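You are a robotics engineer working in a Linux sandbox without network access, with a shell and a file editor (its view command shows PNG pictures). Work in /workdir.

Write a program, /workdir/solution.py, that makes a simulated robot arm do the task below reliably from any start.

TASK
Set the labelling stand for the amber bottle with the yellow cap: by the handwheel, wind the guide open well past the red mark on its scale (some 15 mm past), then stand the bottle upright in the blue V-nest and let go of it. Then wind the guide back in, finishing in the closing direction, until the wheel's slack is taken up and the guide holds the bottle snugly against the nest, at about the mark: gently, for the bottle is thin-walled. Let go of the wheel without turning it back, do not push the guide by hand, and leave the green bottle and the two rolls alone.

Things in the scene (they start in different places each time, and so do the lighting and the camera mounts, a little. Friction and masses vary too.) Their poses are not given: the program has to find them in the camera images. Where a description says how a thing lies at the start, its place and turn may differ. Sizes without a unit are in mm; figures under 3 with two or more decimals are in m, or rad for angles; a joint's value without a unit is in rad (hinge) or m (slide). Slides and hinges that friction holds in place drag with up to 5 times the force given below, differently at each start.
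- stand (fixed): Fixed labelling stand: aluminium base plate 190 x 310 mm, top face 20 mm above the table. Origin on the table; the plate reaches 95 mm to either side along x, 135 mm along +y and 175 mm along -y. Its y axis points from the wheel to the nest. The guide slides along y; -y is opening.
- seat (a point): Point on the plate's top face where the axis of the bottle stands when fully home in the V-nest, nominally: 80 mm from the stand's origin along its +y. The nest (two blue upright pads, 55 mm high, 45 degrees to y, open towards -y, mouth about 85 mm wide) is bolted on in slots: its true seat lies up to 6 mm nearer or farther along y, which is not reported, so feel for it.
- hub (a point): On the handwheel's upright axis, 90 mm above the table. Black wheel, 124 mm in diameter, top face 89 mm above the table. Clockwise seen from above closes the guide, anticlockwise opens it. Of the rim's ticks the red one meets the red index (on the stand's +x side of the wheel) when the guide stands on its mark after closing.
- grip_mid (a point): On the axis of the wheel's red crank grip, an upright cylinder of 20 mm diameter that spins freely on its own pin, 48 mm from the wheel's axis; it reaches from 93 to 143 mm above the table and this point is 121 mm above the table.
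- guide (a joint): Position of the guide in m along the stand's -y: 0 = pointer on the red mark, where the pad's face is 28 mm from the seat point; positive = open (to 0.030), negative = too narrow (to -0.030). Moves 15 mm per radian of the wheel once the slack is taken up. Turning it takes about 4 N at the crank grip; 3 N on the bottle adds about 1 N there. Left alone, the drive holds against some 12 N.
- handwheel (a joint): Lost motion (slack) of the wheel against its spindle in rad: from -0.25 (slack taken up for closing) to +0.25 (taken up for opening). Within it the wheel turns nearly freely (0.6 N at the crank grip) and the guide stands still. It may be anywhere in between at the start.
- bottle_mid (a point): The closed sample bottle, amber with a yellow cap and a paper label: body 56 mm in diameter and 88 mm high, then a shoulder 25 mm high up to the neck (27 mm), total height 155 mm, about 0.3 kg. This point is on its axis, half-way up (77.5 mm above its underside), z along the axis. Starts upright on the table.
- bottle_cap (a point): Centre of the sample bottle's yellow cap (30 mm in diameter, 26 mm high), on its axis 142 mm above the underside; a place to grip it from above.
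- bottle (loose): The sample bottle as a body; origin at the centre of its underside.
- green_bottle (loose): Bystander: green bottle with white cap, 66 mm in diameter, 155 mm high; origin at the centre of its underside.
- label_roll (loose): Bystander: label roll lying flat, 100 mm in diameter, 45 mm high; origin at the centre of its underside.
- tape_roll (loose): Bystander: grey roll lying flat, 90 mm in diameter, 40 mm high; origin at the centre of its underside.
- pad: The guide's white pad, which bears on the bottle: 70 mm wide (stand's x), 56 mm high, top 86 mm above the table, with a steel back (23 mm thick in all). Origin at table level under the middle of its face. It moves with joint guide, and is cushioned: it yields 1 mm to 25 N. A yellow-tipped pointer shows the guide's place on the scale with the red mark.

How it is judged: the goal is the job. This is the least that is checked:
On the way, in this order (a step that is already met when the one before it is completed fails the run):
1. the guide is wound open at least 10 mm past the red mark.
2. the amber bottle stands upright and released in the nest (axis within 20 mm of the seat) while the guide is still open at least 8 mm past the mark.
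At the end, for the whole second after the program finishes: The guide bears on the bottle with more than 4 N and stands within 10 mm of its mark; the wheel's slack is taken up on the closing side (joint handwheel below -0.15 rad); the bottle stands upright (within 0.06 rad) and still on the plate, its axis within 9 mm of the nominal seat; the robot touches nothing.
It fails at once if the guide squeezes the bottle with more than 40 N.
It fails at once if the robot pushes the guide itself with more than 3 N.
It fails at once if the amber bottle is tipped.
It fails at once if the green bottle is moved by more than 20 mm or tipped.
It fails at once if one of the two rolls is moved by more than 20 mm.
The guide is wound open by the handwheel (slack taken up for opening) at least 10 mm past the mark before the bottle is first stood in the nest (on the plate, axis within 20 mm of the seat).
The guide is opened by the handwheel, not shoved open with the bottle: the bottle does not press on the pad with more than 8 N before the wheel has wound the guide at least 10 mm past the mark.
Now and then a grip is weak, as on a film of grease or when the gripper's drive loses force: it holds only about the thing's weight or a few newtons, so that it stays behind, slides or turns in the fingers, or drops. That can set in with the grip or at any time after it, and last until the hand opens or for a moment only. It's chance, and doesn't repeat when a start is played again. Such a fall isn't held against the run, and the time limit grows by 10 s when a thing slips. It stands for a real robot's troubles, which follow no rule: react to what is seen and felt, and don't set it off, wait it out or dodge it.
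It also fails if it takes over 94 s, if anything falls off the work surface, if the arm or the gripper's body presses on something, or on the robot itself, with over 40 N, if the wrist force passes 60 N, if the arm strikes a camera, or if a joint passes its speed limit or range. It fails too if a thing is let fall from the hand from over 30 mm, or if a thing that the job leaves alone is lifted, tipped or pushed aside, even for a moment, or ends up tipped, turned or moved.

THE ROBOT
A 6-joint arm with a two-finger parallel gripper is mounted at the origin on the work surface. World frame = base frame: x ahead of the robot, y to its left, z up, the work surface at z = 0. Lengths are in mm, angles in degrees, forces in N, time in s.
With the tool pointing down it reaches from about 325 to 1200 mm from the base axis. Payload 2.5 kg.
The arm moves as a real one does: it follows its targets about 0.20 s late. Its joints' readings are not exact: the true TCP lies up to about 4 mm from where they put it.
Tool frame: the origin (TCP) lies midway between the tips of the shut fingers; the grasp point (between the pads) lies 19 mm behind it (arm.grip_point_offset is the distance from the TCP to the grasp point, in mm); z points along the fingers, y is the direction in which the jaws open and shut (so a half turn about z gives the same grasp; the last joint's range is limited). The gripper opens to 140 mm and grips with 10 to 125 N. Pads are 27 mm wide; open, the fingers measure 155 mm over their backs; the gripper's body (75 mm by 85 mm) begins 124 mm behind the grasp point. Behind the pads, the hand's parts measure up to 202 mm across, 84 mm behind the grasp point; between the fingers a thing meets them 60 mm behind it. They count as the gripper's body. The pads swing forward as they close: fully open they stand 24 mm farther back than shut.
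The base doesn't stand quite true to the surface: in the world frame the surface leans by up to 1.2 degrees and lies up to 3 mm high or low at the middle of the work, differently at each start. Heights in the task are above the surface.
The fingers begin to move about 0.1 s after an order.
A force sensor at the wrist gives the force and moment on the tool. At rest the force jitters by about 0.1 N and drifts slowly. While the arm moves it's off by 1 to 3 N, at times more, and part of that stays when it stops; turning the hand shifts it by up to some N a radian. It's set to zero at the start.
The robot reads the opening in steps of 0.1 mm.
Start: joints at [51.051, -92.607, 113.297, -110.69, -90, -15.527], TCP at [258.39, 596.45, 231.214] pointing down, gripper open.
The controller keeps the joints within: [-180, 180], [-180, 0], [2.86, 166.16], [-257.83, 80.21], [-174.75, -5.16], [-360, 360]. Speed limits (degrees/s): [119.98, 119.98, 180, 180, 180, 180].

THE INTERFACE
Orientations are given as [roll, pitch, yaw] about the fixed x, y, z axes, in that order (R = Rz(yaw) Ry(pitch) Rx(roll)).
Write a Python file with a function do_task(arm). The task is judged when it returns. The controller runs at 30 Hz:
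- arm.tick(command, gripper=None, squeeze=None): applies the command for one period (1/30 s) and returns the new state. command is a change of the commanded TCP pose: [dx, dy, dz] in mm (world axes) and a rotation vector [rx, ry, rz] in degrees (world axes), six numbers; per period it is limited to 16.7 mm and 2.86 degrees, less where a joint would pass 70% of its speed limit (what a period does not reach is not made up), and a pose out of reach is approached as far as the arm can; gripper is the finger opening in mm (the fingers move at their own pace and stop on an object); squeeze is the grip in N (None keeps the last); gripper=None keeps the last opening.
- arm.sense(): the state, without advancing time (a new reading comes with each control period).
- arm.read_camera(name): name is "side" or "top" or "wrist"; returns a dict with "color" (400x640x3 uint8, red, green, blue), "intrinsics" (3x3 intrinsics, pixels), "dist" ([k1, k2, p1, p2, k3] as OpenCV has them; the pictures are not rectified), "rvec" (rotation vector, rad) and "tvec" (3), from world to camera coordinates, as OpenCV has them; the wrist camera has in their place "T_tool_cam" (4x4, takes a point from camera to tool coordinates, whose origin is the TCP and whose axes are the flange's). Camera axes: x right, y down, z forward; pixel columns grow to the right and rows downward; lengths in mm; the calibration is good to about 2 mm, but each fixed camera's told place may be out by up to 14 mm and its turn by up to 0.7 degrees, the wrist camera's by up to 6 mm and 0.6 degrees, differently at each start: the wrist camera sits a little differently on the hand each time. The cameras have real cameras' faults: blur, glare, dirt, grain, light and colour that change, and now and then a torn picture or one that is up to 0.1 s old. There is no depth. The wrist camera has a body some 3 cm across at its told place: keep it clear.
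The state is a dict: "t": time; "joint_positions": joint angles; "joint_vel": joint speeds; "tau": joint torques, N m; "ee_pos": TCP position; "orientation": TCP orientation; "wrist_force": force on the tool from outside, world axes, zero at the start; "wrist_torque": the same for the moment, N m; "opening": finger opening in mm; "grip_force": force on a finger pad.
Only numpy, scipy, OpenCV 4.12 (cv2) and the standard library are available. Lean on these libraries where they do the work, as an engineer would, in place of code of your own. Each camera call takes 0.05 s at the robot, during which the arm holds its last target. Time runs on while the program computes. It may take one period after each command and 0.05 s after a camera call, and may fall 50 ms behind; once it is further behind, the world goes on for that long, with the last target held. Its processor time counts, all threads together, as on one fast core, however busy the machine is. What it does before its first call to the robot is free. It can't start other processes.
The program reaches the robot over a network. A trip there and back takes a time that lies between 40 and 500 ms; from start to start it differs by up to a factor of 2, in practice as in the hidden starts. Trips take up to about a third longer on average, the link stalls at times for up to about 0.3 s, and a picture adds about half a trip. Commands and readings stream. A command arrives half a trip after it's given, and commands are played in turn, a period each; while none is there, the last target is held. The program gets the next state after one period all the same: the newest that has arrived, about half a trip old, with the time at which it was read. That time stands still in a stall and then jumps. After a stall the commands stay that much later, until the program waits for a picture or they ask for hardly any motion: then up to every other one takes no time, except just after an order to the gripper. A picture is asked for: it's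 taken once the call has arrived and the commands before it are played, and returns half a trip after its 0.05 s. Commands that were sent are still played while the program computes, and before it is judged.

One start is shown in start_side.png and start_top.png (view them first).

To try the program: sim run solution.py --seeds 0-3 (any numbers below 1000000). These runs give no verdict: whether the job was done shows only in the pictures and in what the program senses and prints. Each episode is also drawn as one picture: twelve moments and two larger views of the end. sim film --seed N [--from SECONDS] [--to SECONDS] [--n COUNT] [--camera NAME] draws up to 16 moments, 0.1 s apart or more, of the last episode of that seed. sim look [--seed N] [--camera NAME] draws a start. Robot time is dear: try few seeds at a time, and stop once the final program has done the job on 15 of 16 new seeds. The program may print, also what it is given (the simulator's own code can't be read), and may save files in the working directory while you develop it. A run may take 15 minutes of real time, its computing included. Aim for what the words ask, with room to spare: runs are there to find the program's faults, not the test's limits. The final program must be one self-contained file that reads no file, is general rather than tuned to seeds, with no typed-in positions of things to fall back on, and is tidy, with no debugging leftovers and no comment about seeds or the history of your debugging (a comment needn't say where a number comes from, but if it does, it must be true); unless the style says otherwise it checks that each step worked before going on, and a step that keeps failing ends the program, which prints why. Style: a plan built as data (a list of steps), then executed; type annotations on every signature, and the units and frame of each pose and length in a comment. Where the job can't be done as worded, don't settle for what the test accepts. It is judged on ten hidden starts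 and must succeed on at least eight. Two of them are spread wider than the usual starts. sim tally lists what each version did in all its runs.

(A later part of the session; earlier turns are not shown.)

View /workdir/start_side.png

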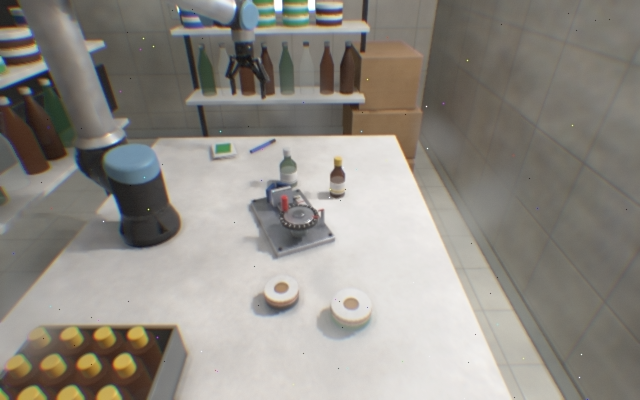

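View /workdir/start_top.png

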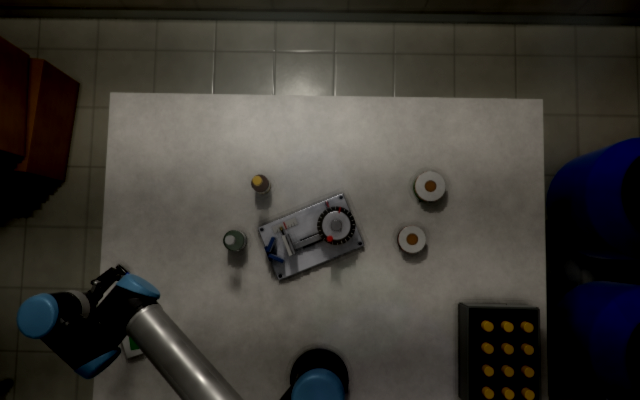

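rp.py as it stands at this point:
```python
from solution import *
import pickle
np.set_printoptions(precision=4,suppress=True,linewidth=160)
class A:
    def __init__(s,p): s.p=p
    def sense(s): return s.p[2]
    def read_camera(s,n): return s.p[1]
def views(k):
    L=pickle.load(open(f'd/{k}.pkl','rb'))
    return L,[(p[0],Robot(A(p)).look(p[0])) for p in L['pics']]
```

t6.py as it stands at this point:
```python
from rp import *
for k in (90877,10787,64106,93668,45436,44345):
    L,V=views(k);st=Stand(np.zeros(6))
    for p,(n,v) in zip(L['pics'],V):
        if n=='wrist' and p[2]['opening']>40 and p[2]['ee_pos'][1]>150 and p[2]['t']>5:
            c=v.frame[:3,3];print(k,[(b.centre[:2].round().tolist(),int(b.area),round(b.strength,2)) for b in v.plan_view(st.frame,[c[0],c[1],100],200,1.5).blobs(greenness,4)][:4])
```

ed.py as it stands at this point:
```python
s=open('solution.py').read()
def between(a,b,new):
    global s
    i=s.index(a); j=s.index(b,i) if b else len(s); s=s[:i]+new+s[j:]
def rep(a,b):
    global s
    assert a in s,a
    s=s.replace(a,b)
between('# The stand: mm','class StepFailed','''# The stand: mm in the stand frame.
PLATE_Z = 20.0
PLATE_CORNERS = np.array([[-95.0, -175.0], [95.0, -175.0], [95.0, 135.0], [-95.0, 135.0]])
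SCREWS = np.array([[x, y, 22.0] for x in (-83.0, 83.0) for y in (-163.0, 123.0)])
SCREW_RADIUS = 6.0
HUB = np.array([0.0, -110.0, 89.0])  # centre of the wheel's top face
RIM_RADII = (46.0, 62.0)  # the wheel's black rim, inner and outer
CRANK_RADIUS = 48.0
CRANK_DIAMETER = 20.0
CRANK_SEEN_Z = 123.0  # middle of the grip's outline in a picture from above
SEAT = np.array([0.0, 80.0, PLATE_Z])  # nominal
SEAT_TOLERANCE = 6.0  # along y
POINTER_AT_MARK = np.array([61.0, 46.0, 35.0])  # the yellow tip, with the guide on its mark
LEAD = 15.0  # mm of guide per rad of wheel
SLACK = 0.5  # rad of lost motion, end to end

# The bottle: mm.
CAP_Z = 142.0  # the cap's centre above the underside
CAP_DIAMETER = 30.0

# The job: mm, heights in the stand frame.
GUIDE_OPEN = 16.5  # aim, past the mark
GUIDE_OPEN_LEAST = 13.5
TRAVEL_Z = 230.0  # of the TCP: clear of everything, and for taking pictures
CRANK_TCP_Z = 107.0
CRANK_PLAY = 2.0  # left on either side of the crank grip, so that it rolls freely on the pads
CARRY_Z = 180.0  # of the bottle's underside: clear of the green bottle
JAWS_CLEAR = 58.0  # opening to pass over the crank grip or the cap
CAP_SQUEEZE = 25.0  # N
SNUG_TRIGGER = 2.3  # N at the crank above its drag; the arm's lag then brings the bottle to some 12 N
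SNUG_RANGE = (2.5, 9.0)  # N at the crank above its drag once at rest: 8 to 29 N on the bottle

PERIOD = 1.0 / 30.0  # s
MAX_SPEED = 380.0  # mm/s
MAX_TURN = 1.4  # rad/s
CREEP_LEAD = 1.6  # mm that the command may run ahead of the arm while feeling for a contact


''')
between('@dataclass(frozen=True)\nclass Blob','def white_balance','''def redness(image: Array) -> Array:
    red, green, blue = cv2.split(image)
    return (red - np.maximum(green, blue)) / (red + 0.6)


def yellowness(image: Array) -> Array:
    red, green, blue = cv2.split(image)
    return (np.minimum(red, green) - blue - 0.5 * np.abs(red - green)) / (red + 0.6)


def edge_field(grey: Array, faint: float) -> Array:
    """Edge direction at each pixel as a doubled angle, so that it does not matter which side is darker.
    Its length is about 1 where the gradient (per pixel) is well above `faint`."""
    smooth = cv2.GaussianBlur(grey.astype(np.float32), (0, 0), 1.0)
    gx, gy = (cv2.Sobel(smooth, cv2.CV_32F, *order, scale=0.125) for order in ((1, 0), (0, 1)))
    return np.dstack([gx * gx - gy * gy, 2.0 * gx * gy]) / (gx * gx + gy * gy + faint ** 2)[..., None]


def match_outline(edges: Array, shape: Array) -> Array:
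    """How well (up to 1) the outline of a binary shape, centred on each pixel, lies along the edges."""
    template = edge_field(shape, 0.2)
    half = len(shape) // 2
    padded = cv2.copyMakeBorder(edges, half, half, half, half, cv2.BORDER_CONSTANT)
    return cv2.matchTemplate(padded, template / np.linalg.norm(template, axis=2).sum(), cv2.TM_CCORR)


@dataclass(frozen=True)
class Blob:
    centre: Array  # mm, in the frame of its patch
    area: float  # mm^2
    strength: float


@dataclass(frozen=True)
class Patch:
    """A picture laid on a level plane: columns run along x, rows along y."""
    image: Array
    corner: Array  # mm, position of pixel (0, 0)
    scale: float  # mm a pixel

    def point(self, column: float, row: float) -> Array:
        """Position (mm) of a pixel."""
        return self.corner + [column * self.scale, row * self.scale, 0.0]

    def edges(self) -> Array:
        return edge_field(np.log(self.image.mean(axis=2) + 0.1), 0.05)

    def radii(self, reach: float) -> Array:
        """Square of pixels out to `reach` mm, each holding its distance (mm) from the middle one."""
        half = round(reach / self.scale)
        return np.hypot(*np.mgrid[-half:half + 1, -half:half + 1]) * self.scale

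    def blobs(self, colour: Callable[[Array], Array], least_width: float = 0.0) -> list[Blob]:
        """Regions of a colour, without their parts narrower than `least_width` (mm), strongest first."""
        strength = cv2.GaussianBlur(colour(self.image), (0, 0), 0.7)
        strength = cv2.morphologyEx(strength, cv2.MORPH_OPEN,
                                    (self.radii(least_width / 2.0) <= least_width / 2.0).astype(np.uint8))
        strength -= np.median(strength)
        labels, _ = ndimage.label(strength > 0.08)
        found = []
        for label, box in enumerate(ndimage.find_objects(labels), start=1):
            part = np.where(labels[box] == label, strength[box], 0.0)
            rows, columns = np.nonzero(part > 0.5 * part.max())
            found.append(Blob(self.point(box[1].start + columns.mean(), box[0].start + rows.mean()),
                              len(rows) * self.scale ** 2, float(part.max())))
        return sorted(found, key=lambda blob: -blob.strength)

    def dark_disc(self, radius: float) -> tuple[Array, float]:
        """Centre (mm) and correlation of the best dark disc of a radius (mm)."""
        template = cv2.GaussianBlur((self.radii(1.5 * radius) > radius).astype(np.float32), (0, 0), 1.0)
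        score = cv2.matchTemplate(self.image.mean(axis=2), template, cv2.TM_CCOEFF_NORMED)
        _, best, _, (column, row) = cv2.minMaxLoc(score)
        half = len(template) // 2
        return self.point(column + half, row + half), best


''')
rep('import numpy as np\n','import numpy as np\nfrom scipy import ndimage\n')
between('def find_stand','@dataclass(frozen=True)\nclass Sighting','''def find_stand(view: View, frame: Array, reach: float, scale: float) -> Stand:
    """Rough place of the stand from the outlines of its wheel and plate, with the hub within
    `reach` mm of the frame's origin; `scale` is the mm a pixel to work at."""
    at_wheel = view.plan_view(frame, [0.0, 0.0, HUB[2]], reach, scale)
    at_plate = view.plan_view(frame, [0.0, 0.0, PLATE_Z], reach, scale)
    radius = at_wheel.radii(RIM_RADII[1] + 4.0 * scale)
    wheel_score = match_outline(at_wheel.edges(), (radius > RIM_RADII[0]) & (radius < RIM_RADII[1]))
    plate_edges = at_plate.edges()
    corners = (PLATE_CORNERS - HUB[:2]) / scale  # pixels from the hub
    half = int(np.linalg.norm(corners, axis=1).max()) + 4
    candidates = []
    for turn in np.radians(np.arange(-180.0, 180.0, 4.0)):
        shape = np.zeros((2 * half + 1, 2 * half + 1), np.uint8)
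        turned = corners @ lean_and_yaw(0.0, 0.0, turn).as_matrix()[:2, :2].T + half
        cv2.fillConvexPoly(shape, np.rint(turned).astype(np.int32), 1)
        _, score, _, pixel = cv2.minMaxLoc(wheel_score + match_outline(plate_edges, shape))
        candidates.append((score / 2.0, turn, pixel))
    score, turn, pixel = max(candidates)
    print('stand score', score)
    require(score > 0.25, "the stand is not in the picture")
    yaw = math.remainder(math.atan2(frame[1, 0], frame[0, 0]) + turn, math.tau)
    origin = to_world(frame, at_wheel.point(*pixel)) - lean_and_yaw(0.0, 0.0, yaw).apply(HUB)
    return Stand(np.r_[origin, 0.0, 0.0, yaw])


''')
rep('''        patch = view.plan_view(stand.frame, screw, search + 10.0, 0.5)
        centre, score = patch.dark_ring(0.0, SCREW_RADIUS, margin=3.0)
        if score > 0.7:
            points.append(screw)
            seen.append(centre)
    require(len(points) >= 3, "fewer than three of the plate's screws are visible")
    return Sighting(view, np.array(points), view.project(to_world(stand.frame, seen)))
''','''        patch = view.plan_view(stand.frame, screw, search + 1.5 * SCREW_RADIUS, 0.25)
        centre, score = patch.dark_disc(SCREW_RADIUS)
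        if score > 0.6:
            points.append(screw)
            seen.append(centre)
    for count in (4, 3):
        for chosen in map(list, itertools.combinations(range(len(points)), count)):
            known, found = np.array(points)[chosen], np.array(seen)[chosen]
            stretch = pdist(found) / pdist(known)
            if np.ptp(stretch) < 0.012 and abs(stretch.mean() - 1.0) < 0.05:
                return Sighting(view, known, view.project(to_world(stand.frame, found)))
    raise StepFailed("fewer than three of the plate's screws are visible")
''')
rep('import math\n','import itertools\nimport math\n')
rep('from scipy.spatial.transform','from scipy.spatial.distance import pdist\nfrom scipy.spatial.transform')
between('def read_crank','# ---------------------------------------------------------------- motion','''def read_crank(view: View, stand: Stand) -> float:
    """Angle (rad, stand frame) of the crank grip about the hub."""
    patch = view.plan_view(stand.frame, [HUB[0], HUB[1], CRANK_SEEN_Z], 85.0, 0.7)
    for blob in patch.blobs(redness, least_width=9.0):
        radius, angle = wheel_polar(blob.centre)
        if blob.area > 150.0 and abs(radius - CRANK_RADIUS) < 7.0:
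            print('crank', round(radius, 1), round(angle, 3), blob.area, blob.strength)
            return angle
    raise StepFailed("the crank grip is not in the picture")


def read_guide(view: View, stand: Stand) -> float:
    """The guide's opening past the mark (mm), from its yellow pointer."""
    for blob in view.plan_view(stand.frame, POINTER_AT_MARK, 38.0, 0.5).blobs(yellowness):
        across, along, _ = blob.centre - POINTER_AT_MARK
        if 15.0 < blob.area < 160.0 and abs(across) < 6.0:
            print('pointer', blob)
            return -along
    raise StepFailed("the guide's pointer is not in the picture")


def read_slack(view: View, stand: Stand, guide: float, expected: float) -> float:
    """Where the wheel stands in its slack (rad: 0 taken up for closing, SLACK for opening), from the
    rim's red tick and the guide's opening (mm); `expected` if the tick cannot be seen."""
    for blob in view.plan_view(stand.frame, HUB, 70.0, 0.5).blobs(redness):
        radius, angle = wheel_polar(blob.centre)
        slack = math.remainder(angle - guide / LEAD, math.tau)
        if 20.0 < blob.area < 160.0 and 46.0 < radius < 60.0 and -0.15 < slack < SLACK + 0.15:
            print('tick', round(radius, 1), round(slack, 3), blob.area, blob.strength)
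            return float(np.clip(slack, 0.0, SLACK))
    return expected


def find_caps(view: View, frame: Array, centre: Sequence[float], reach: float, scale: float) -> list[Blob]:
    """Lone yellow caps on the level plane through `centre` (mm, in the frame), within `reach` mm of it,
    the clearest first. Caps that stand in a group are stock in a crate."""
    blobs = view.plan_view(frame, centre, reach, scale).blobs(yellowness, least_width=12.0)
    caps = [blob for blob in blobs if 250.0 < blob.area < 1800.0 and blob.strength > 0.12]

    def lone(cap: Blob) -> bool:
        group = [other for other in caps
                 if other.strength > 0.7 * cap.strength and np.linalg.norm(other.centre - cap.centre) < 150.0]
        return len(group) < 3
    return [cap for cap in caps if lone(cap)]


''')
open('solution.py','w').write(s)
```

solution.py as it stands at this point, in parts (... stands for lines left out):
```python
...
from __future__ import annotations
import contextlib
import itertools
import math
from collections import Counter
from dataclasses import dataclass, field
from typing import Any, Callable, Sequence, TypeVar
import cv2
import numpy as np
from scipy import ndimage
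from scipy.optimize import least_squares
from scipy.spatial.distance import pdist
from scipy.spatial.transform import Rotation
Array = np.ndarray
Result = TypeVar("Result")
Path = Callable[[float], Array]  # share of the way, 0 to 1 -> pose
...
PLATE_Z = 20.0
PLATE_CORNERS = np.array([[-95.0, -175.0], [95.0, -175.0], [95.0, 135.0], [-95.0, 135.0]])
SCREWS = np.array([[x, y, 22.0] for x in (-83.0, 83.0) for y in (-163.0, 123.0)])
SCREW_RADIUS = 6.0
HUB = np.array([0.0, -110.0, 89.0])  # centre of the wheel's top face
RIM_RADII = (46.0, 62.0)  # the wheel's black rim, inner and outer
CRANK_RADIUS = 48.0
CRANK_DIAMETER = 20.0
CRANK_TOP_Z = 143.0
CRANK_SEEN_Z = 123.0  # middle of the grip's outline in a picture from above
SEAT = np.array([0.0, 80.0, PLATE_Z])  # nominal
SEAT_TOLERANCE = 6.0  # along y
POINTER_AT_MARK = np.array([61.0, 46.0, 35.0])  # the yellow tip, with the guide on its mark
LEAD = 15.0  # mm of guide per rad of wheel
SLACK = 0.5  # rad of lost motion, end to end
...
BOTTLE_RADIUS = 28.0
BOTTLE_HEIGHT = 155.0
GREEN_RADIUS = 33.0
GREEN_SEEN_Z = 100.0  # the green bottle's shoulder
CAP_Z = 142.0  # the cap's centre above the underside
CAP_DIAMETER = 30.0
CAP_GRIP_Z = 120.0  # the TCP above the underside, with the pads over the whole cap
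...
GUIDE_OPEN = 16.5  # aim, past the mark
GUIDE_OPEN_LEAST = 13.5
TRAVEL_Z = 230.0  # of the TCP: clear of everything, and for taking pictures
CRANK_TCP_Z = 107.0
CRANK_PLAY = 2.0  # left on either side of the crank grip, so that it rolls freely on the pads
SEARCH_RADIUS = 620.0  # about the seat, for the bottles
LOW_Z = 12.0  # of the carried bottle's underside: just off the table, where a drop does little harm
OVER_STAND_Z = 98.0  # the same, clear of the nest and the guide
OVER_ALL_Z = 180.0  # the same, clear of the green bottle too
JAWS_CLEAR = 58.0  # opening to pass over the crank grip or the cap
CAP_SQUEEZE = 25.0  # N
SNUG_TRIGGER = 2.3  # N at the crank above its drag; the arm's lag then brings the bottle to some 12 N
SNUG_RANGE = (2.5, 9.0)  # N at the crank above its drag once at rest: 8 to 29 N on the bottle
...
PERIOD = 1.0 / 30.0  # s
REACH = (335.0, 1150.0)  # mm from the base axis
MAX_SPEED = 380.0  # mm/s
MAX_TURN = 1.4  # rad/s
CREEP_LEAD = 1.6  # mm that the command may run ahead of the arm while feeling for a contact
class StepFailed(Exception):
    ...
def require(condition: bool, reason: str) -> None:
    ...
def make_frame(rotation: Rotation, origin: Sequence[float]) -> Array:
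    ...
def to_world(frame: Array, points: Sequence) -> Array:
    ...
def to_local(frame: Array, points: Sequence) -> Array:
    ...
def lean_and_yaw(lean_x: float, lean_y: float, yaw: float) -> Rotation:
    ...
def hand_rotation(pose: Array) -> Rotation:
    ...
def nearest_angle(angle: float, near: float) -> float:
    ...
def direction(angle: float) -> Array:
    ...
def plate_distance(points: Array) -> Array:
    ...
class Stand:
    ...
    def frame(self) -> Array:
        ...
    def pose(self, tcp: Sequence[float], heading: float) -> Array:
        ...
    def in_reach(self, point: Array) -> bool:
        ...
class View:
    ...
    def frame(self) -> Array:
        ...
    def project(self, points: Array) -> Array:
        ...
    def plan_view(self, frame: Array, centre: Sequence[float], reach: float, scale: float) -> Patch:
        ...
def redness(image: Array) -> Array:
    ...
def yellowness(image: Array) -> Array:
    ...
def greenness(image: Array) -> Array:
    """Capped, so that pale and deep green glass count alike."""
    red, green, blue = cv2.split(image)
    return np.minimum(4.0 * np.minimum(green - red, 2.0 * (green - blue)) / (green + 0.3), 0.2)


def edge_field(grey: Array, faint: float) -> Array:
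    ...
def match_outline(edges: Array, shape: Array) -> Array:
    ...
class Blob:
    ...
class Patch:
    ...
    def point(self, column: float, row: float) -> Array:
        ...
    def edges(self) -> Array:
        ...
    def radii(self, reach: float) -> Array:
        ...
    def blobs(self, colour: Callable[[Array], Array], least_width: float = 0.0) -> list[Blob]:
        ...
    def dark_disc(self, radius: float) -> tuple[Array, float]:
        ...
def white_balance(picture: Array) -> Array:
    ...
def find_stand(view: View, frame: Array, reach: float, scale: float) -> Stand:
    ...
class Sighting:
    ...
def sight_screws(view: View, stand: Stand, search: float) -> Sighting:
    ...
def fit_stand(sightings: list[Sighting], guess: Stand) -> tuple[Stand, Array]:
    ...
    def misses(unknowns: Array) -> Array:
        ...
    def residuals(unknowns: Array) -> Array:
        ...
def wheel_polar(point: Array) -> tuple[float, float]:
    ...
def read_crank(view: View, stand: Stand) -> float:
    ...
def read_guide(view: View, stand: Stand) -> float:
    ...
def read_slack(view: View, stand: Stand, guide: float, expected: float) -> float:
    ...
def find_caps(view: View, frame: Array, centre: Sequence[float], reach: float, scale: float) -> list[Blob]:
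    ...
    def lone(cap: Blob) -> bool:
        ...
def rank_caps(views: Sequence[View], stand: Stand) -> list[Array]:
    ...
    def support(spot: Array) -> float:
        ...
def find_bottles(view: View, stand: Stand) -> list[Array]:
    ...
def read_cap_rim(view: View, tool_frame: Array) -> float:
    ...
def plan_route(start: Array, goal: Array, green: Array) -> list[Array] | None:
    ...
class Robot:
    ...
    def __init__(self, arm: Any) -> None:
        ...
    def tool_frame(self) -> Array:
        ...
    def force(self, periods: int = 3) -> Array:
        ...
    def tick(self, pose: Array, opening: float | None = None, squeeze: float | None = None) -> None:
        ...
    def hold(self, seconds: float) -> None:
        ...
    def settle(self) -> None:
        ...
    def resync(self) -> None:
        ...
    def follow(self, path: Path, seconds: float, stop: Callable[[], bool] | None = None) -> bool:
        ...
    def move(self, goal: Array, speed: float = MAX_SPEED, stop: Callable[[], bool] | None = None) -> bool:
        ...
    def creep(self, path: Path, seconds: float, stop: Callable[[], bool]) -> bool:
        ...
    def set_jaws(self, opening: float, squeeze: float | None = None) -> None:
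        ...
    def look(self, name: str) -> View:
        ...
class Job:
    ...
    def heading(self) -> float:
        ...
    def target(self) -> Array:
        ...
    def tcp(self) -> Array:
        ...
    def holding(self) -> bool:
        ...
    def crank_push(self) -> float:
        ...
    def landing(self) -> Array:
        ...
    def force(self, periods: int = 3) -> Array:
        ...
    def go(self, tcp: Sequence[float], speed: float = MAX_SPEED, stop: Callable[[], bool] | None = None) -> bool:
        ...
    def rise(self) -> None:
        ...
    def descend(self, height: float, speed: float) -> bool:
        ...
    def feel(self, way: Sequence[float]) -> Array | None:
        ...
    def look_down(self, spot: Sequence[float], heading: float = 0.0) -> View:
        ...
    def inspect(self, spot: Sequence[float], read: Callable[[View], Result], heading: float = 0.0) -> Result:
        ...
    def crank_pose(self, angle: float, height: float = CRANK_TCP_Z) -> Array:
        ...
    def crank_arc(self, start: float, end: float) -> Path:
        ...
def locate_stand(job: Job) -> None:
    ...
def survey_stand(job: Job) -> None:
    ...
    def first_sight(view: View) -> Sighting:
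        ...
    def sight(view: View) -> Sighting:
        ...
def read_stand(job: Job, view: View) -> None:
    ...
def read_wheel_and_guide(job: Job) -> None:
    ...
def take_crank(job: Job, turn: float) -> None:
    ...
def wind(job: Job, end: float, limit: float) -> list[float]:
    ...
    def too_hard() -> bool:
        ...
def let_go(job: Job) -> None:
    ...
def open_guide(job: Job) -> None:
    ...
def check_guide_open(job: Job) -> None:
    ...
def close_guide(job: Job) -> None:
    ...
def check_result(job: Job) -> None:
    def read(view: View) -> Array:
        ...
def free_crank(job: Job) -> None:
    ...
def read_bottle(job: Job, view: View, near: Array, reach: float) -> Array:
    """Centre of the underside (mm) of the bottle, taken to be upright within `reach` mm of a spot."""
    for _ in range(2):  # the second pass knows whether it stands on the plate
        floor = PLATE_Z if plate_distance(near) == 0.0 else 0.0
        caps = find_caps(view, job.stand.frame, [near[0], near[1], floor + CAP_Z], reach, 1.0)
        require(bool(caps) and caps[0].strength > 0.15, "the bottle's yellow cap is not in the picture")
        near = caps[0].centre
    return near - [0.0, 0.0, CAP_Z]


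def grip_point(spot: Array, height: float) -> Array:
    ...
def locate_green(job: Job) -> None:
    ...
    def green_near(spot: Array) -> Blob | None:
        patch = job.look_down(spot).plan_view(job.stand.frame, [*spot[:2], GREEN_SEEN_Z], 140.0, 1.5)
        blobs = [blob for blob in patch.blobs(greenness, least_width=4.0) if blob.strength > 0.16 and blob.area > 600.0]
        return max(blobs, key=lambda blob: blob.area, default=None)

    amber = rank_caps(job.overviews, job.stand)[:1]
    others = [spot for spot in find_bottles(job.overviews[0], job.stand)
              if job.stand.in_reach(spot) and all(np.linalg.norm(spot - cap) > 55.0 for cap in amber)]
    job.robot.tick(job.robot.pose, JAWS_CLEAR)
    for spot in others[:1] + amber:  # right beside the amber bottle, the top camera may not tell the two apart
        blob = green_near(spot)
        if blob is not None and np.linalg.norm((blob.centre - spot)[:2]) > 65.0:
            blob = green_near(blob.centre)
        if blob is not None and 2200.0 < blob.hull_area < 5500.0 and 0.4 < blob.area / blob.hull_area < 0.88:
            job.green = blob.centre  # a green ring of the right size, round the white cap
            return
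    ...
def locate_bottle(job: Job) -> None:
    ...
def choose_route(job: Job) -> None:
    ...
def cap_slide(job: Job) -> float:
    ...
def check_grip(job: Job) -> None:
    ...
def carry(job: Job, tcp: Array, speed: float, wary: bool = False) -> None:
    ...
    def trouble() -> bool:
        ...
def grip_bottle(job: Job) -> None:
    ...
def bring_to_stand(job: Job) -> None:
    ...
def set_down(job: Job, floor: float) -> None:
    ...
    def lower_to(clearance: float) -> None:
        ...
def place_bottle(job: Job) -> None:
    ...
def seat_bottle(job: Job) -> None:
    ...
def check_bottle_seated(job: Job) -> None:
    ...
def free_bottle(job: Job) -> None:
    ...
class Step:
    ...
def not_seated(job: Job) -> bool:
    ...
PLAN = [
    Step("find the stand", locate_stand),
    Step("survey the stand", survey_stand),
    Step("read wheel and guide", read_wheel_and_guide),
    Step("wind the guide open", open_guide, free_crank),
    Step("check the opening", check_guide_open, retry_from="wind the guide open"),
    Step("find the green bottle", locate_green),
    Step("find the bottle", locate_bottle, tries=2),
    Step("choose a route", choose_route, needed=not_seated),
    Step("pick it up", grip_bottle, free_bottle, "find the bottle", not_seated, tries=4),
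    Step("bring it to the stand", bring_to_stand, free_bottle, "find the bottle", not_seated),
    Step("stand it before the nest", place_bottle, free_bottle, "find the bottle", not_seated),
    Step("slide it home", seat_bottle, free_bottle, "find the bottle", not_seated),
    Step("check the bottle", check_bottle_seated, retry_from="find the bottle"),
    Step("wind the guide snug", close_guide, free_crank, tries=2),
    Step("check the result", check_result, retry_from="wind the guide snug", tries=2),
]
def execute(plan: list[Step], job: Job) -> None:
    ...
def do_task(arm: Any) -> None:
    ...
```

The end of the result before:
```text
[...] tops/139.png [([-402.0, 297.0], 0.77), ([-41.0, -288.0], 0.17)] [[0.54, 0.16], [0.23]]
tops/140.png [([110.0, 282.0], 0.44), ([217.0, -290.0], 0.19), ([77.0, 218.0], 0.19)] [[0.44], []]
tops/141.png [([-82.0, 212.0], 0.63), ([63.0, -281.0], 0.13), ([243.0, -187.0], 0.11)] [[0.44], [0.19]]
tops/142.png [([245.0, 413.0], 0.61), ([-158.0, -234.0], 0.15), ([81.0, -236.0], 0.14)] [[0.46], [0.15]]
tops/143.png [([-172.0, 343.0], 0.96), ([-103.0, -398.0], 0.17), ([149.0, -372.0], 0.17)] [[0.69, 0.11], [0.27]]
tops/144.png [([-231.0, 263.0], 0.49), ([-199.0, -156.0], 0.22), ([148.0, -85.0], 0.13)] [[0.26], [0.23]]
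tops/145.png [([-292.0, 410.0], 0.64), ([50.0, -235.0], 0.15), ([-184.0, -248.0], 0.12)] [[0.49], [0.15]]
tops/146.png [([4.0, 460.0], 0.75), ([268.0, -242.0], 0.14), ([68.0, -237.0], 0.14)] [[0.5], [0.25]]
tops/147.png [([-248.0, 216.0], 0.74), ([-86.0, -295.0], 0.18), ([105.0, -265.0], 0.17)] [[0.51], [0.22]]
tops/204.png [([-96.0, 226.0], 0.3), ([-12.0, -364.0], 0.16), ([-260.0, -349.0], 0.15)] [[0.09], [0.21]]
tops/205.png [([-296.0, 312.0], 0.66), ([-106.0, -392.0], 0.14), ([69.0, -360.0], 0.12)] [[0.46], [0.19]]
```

```bash
cd /workdir; sed -i '/print(\[(r\[:2\]/d; s/caps\[0\].strength > 0.15/caps[0].strength > 0.18/' solution.py; cat > inj2.txt <<'E'

PLAN[:]=[s for s in PLAN if s.name.startswith(('find','survey'))]
_b=Patch.blobs
def _bl(s,c,least_width=0.):
    r=_b(s,c,least_width)
    if c is greenness: print(s.point(93,93),[(b.centre.round(),b.area,b.hull_area,round(b.strength,2)) for b in r if b.area>100])
    return r
Patch.blobs=_bl
E
cat solution.py inj2.txt wrap.txt > dev.py; sim run dev.py --seeds 204-205 | tee o.txt; python3 pl.py $(grep ' log ' o.txt | tail -1 | awk '{print $2}')
```

View /workdir/m.png

```text
seed 204: ran (23.58 s, 1.68 s of it while the program computed)
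  peaks (forces smoothed over 0.04 s; joint_speed as a share of its limit): {'wrist_N': 1.47, 'joint_speed': 0.5}
  printed:
      0.0 s  find the stand
      0.3 s  survey the stand
     11.2 s  find the green bottle
    [-393.  467.  100.] [(array([-510.,  513.,  100.]), 3287.25, 3242.25, 0.22), (array([-521.,  449.,  100.]), 117.0, 93.375, 0.19)]
    [-509.87166324  513.06262834  100.        ] [(array([-539.,  529.,  100.]), 4792.5, 4745.25, 0.21)]
    [-87.76744186 214.58139535 100.        ] [(array([-24., 258., 100.]), 2031.75, 2542.5, 0.22)]
    [-23.56312292 257.99667774 100.        ] [(array([-15., 264., 100.]), 2009.25, 2919.375, 0.21)]
     19.8 s  find the bottle
    Done after 22.3 s
    log 51384
seed 205: ran (18.61 s, 1.67 s of it while the program computed)
  peaks (forces smoothed over 0.04 s; joint_speed as a share of its limit): {'wrist_N': 1.44, 'joint_speed': 0.5}
  printed:
      0.0 s  find the stand
      0.5 s  survey the stand
     11.6 s  find the green bottle
    [-15. 248. 100.] [(array([ 29., 243., 100.]), 434.25, 508.5, 0.19), (array([ 19., 287., 100.]), 256.5, 342.0, 0.16)]
    [-295.3255814   306.88372093  100.        ] []
      not found
     15.6 s  find the bottle
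    Done after 17.3 s
    log 35304
seed 204 drawn, picture: /workdir/pics/film_22_204.png
seed 205 drawn, picture: /workdir/pics/film_22_205.png
2 run
```

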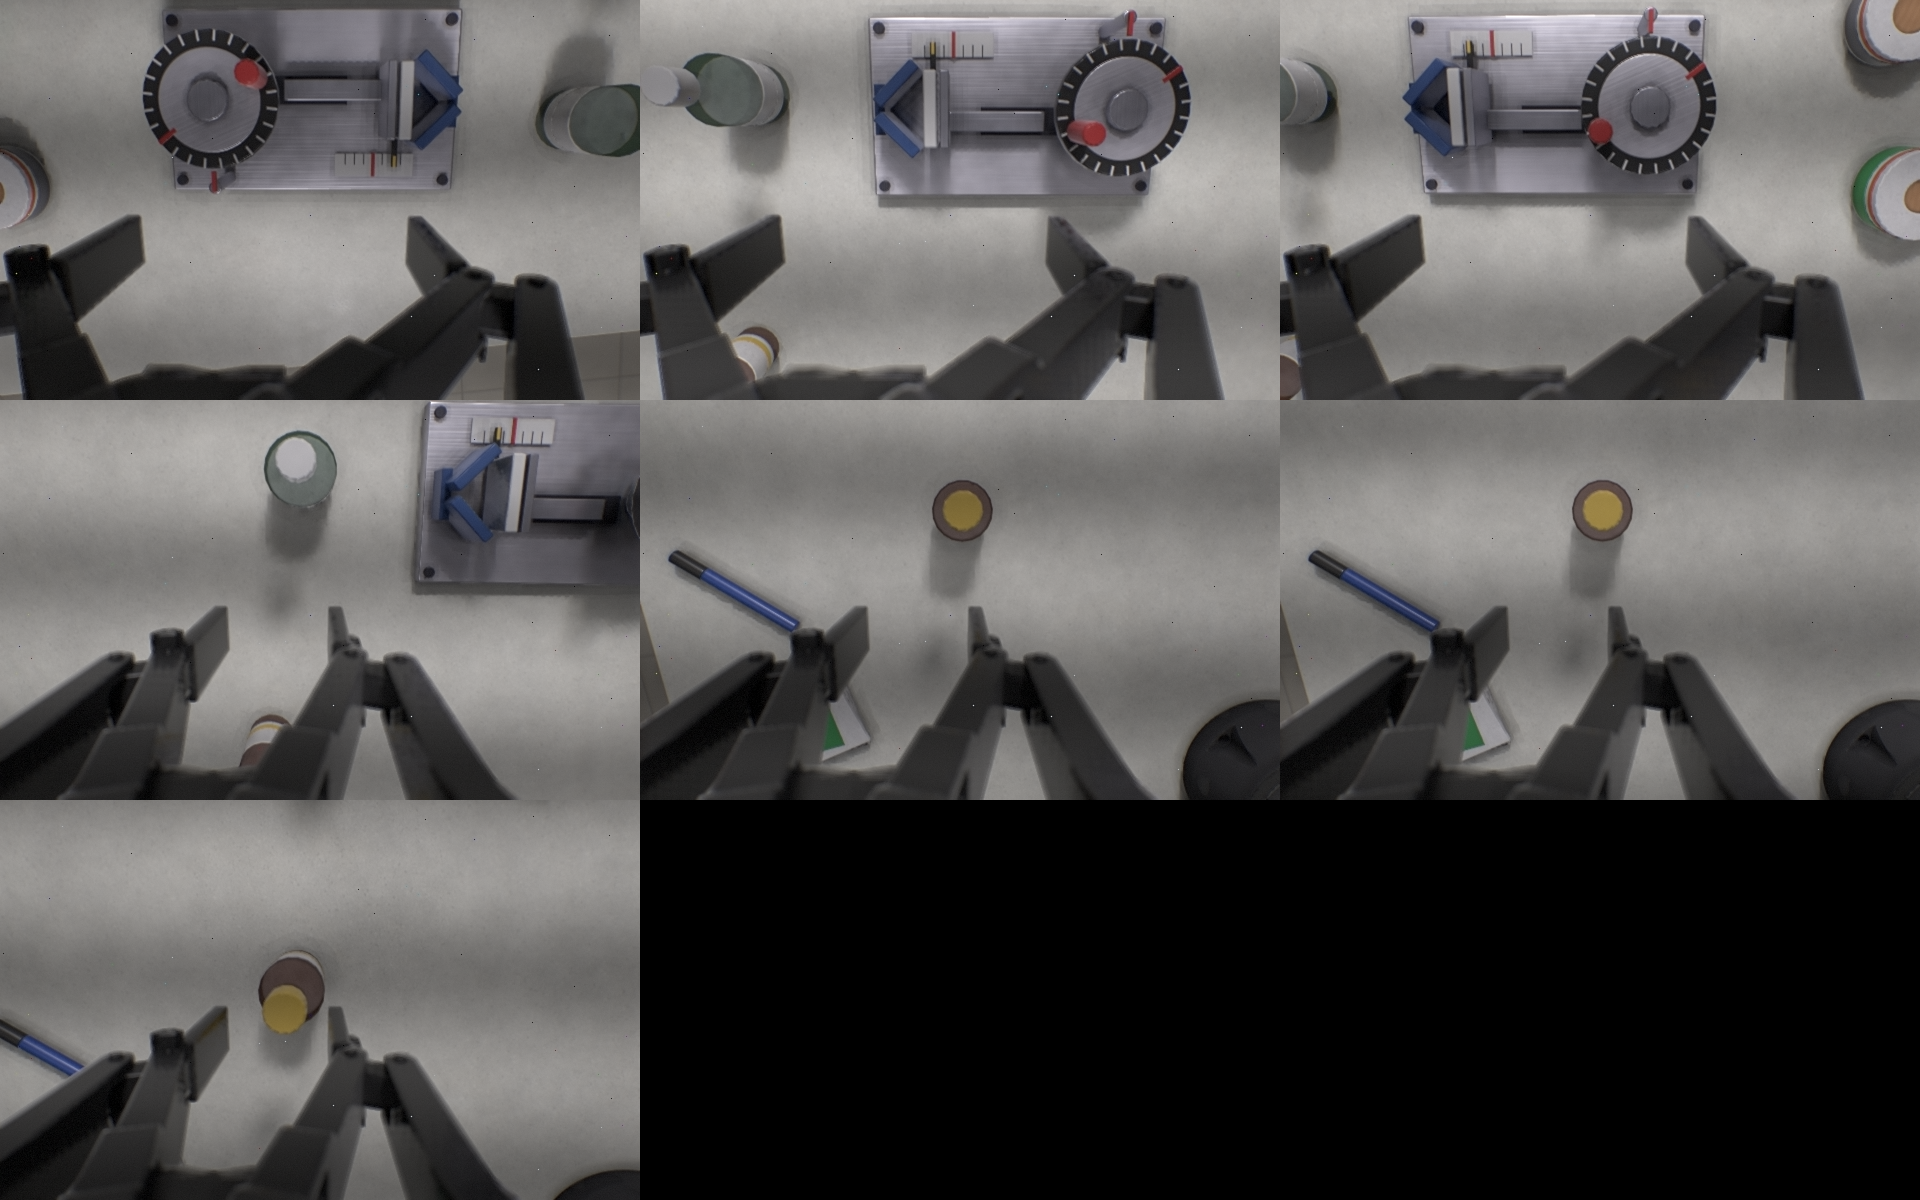

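```bash
cd /workdir; cat > ed12.py <<'E'
exec(open('ed.py').read().split("between('# The stand")[0])
rep("    return np.minimum(4.0 * np.minimum(green - red, 2.0 * (green - blue)) / (green + 0.3), 0.2)","    excess = green - red - 2.0 * np.maximum(blue - green, 0.0)\n    return np.minimum(4.0 * excess / (green + 0.3), 0.2)")
rep('''        blobs = [blob for blob in patch.blobs(greenness, least_width=4.0) if blob.strength > 0.16 and blob.area > 600.0]
''','''        blobs = [blob for blob in patch.blobs(greenness, least_width=4.0)
                 if blob.strength > 0.14 and 600.0 < blob.area < 0.9 * blob.hull_area]  # hollow, for the white cap
''')
rep('''2200.0 < blob.hull_area < 5500.0 and 0.4 < blob.area / blob.hull_area < 0.88:
            job.green = blob.centre  # a green ring of the right size, round the white cap
''','''2200.0 < blob.hull_area < 5500.0 and blob.area > 0.4 * blob.hull_area:
            job.green = blob.centre
''')
open('solution.py','w').write(s)
E
python3 ed12.py; cat > t6.py <<'E'
from rp import *
import glob
for f in glob.glob('d/[0-9]*.pkl'):
    L,V=views(f[2:-4]);st=Stand(np.zeros(6));n_=0;o=[]
    for p,(n,v) in zip(L['pics'],V):
        if n=='wrist' and 50<p[2]['opening']<70 and p[2]['ee_pos'][1]>170 and p[2]['t']>5 and n_<2:
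            n_+=1;c=v.frame[:3,3];o.append([((b.centre-c)[:2].round().tolist(),int(b.area),int(b.hull_area),round(b.strength,2)) for b in v.plan_view(st.frame,[c[0],c[1],100],140,1.5).blobs(greenness,4) if b.area>400])
    print(f,o)
E
python3 t6.py
```

```text
d/64106.pkl [[([-119.0, 3.0], 1804, 1852, 0.2)], []]
d/90877.pkl [[([-91.0, -37.0], 2513, 3169, 0.2)]]
d/45436.pkl [[], []]
d/3129.pkl [[([-36.0, 6.0], 2207, 3175, 0.21)], []]
d/35304.pkl [[([34.0, 12.0], 1894, 3018, 0.22)], []]
d/44345.pkl [[([-89.0, 14.0], 1089, 2127, 0.22)], [([-134.0, 14.0], 585, 527, 0.15)]]
d/51384.pkl [[([-119.0, 54.0], 3141, 3094, 0.21)], [([-32.0, 23.0], 5339, 5311, 0.21)]]
d/98823.pkl [[([21.0, 19.0], 2313, 3274, 0.22)], [([58.0, -74.0], 2063, 2221, 0.22)]]
d/59475.pkl [[([2.0, 35.0], 2061, 3100, 0.2)], []]
d/10787.pkl [[], [([34.0, 126.0], 1572, 1485, 0.25), ([-9.0, -26.0], 893, 942, 0.22), ([45.0, -27.0], 537, 544, 0.18), ([45.0, 13.0], 535, 504, 0.17), ([-72.0, 54.0], 616, 834, 0.14)]]
d/93668.pkl [[([65.0, 104.0], 2421, 2928, 0.21)], [([1.0, 112.0], 2477, 2844, 0.22)]]
d/95240.pkl [[([-96.0, 27.0], 4914, 5006, 0.22)], [([59.0, 55.0], 1899, 2273, 0.21)]]
d/91440.pkl [[], [([65.0, 21.0], 18605, 21384, 0.12)]]
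d/56918.pkl [[([0.0, 44.0], 2099, 3152, 0.21)], [([-132.0, 51.0], 888, 808, 0.2)]]
d/37554.pkl [[([5.0, 9.0], 2025, 2968, 0.21)]]
```

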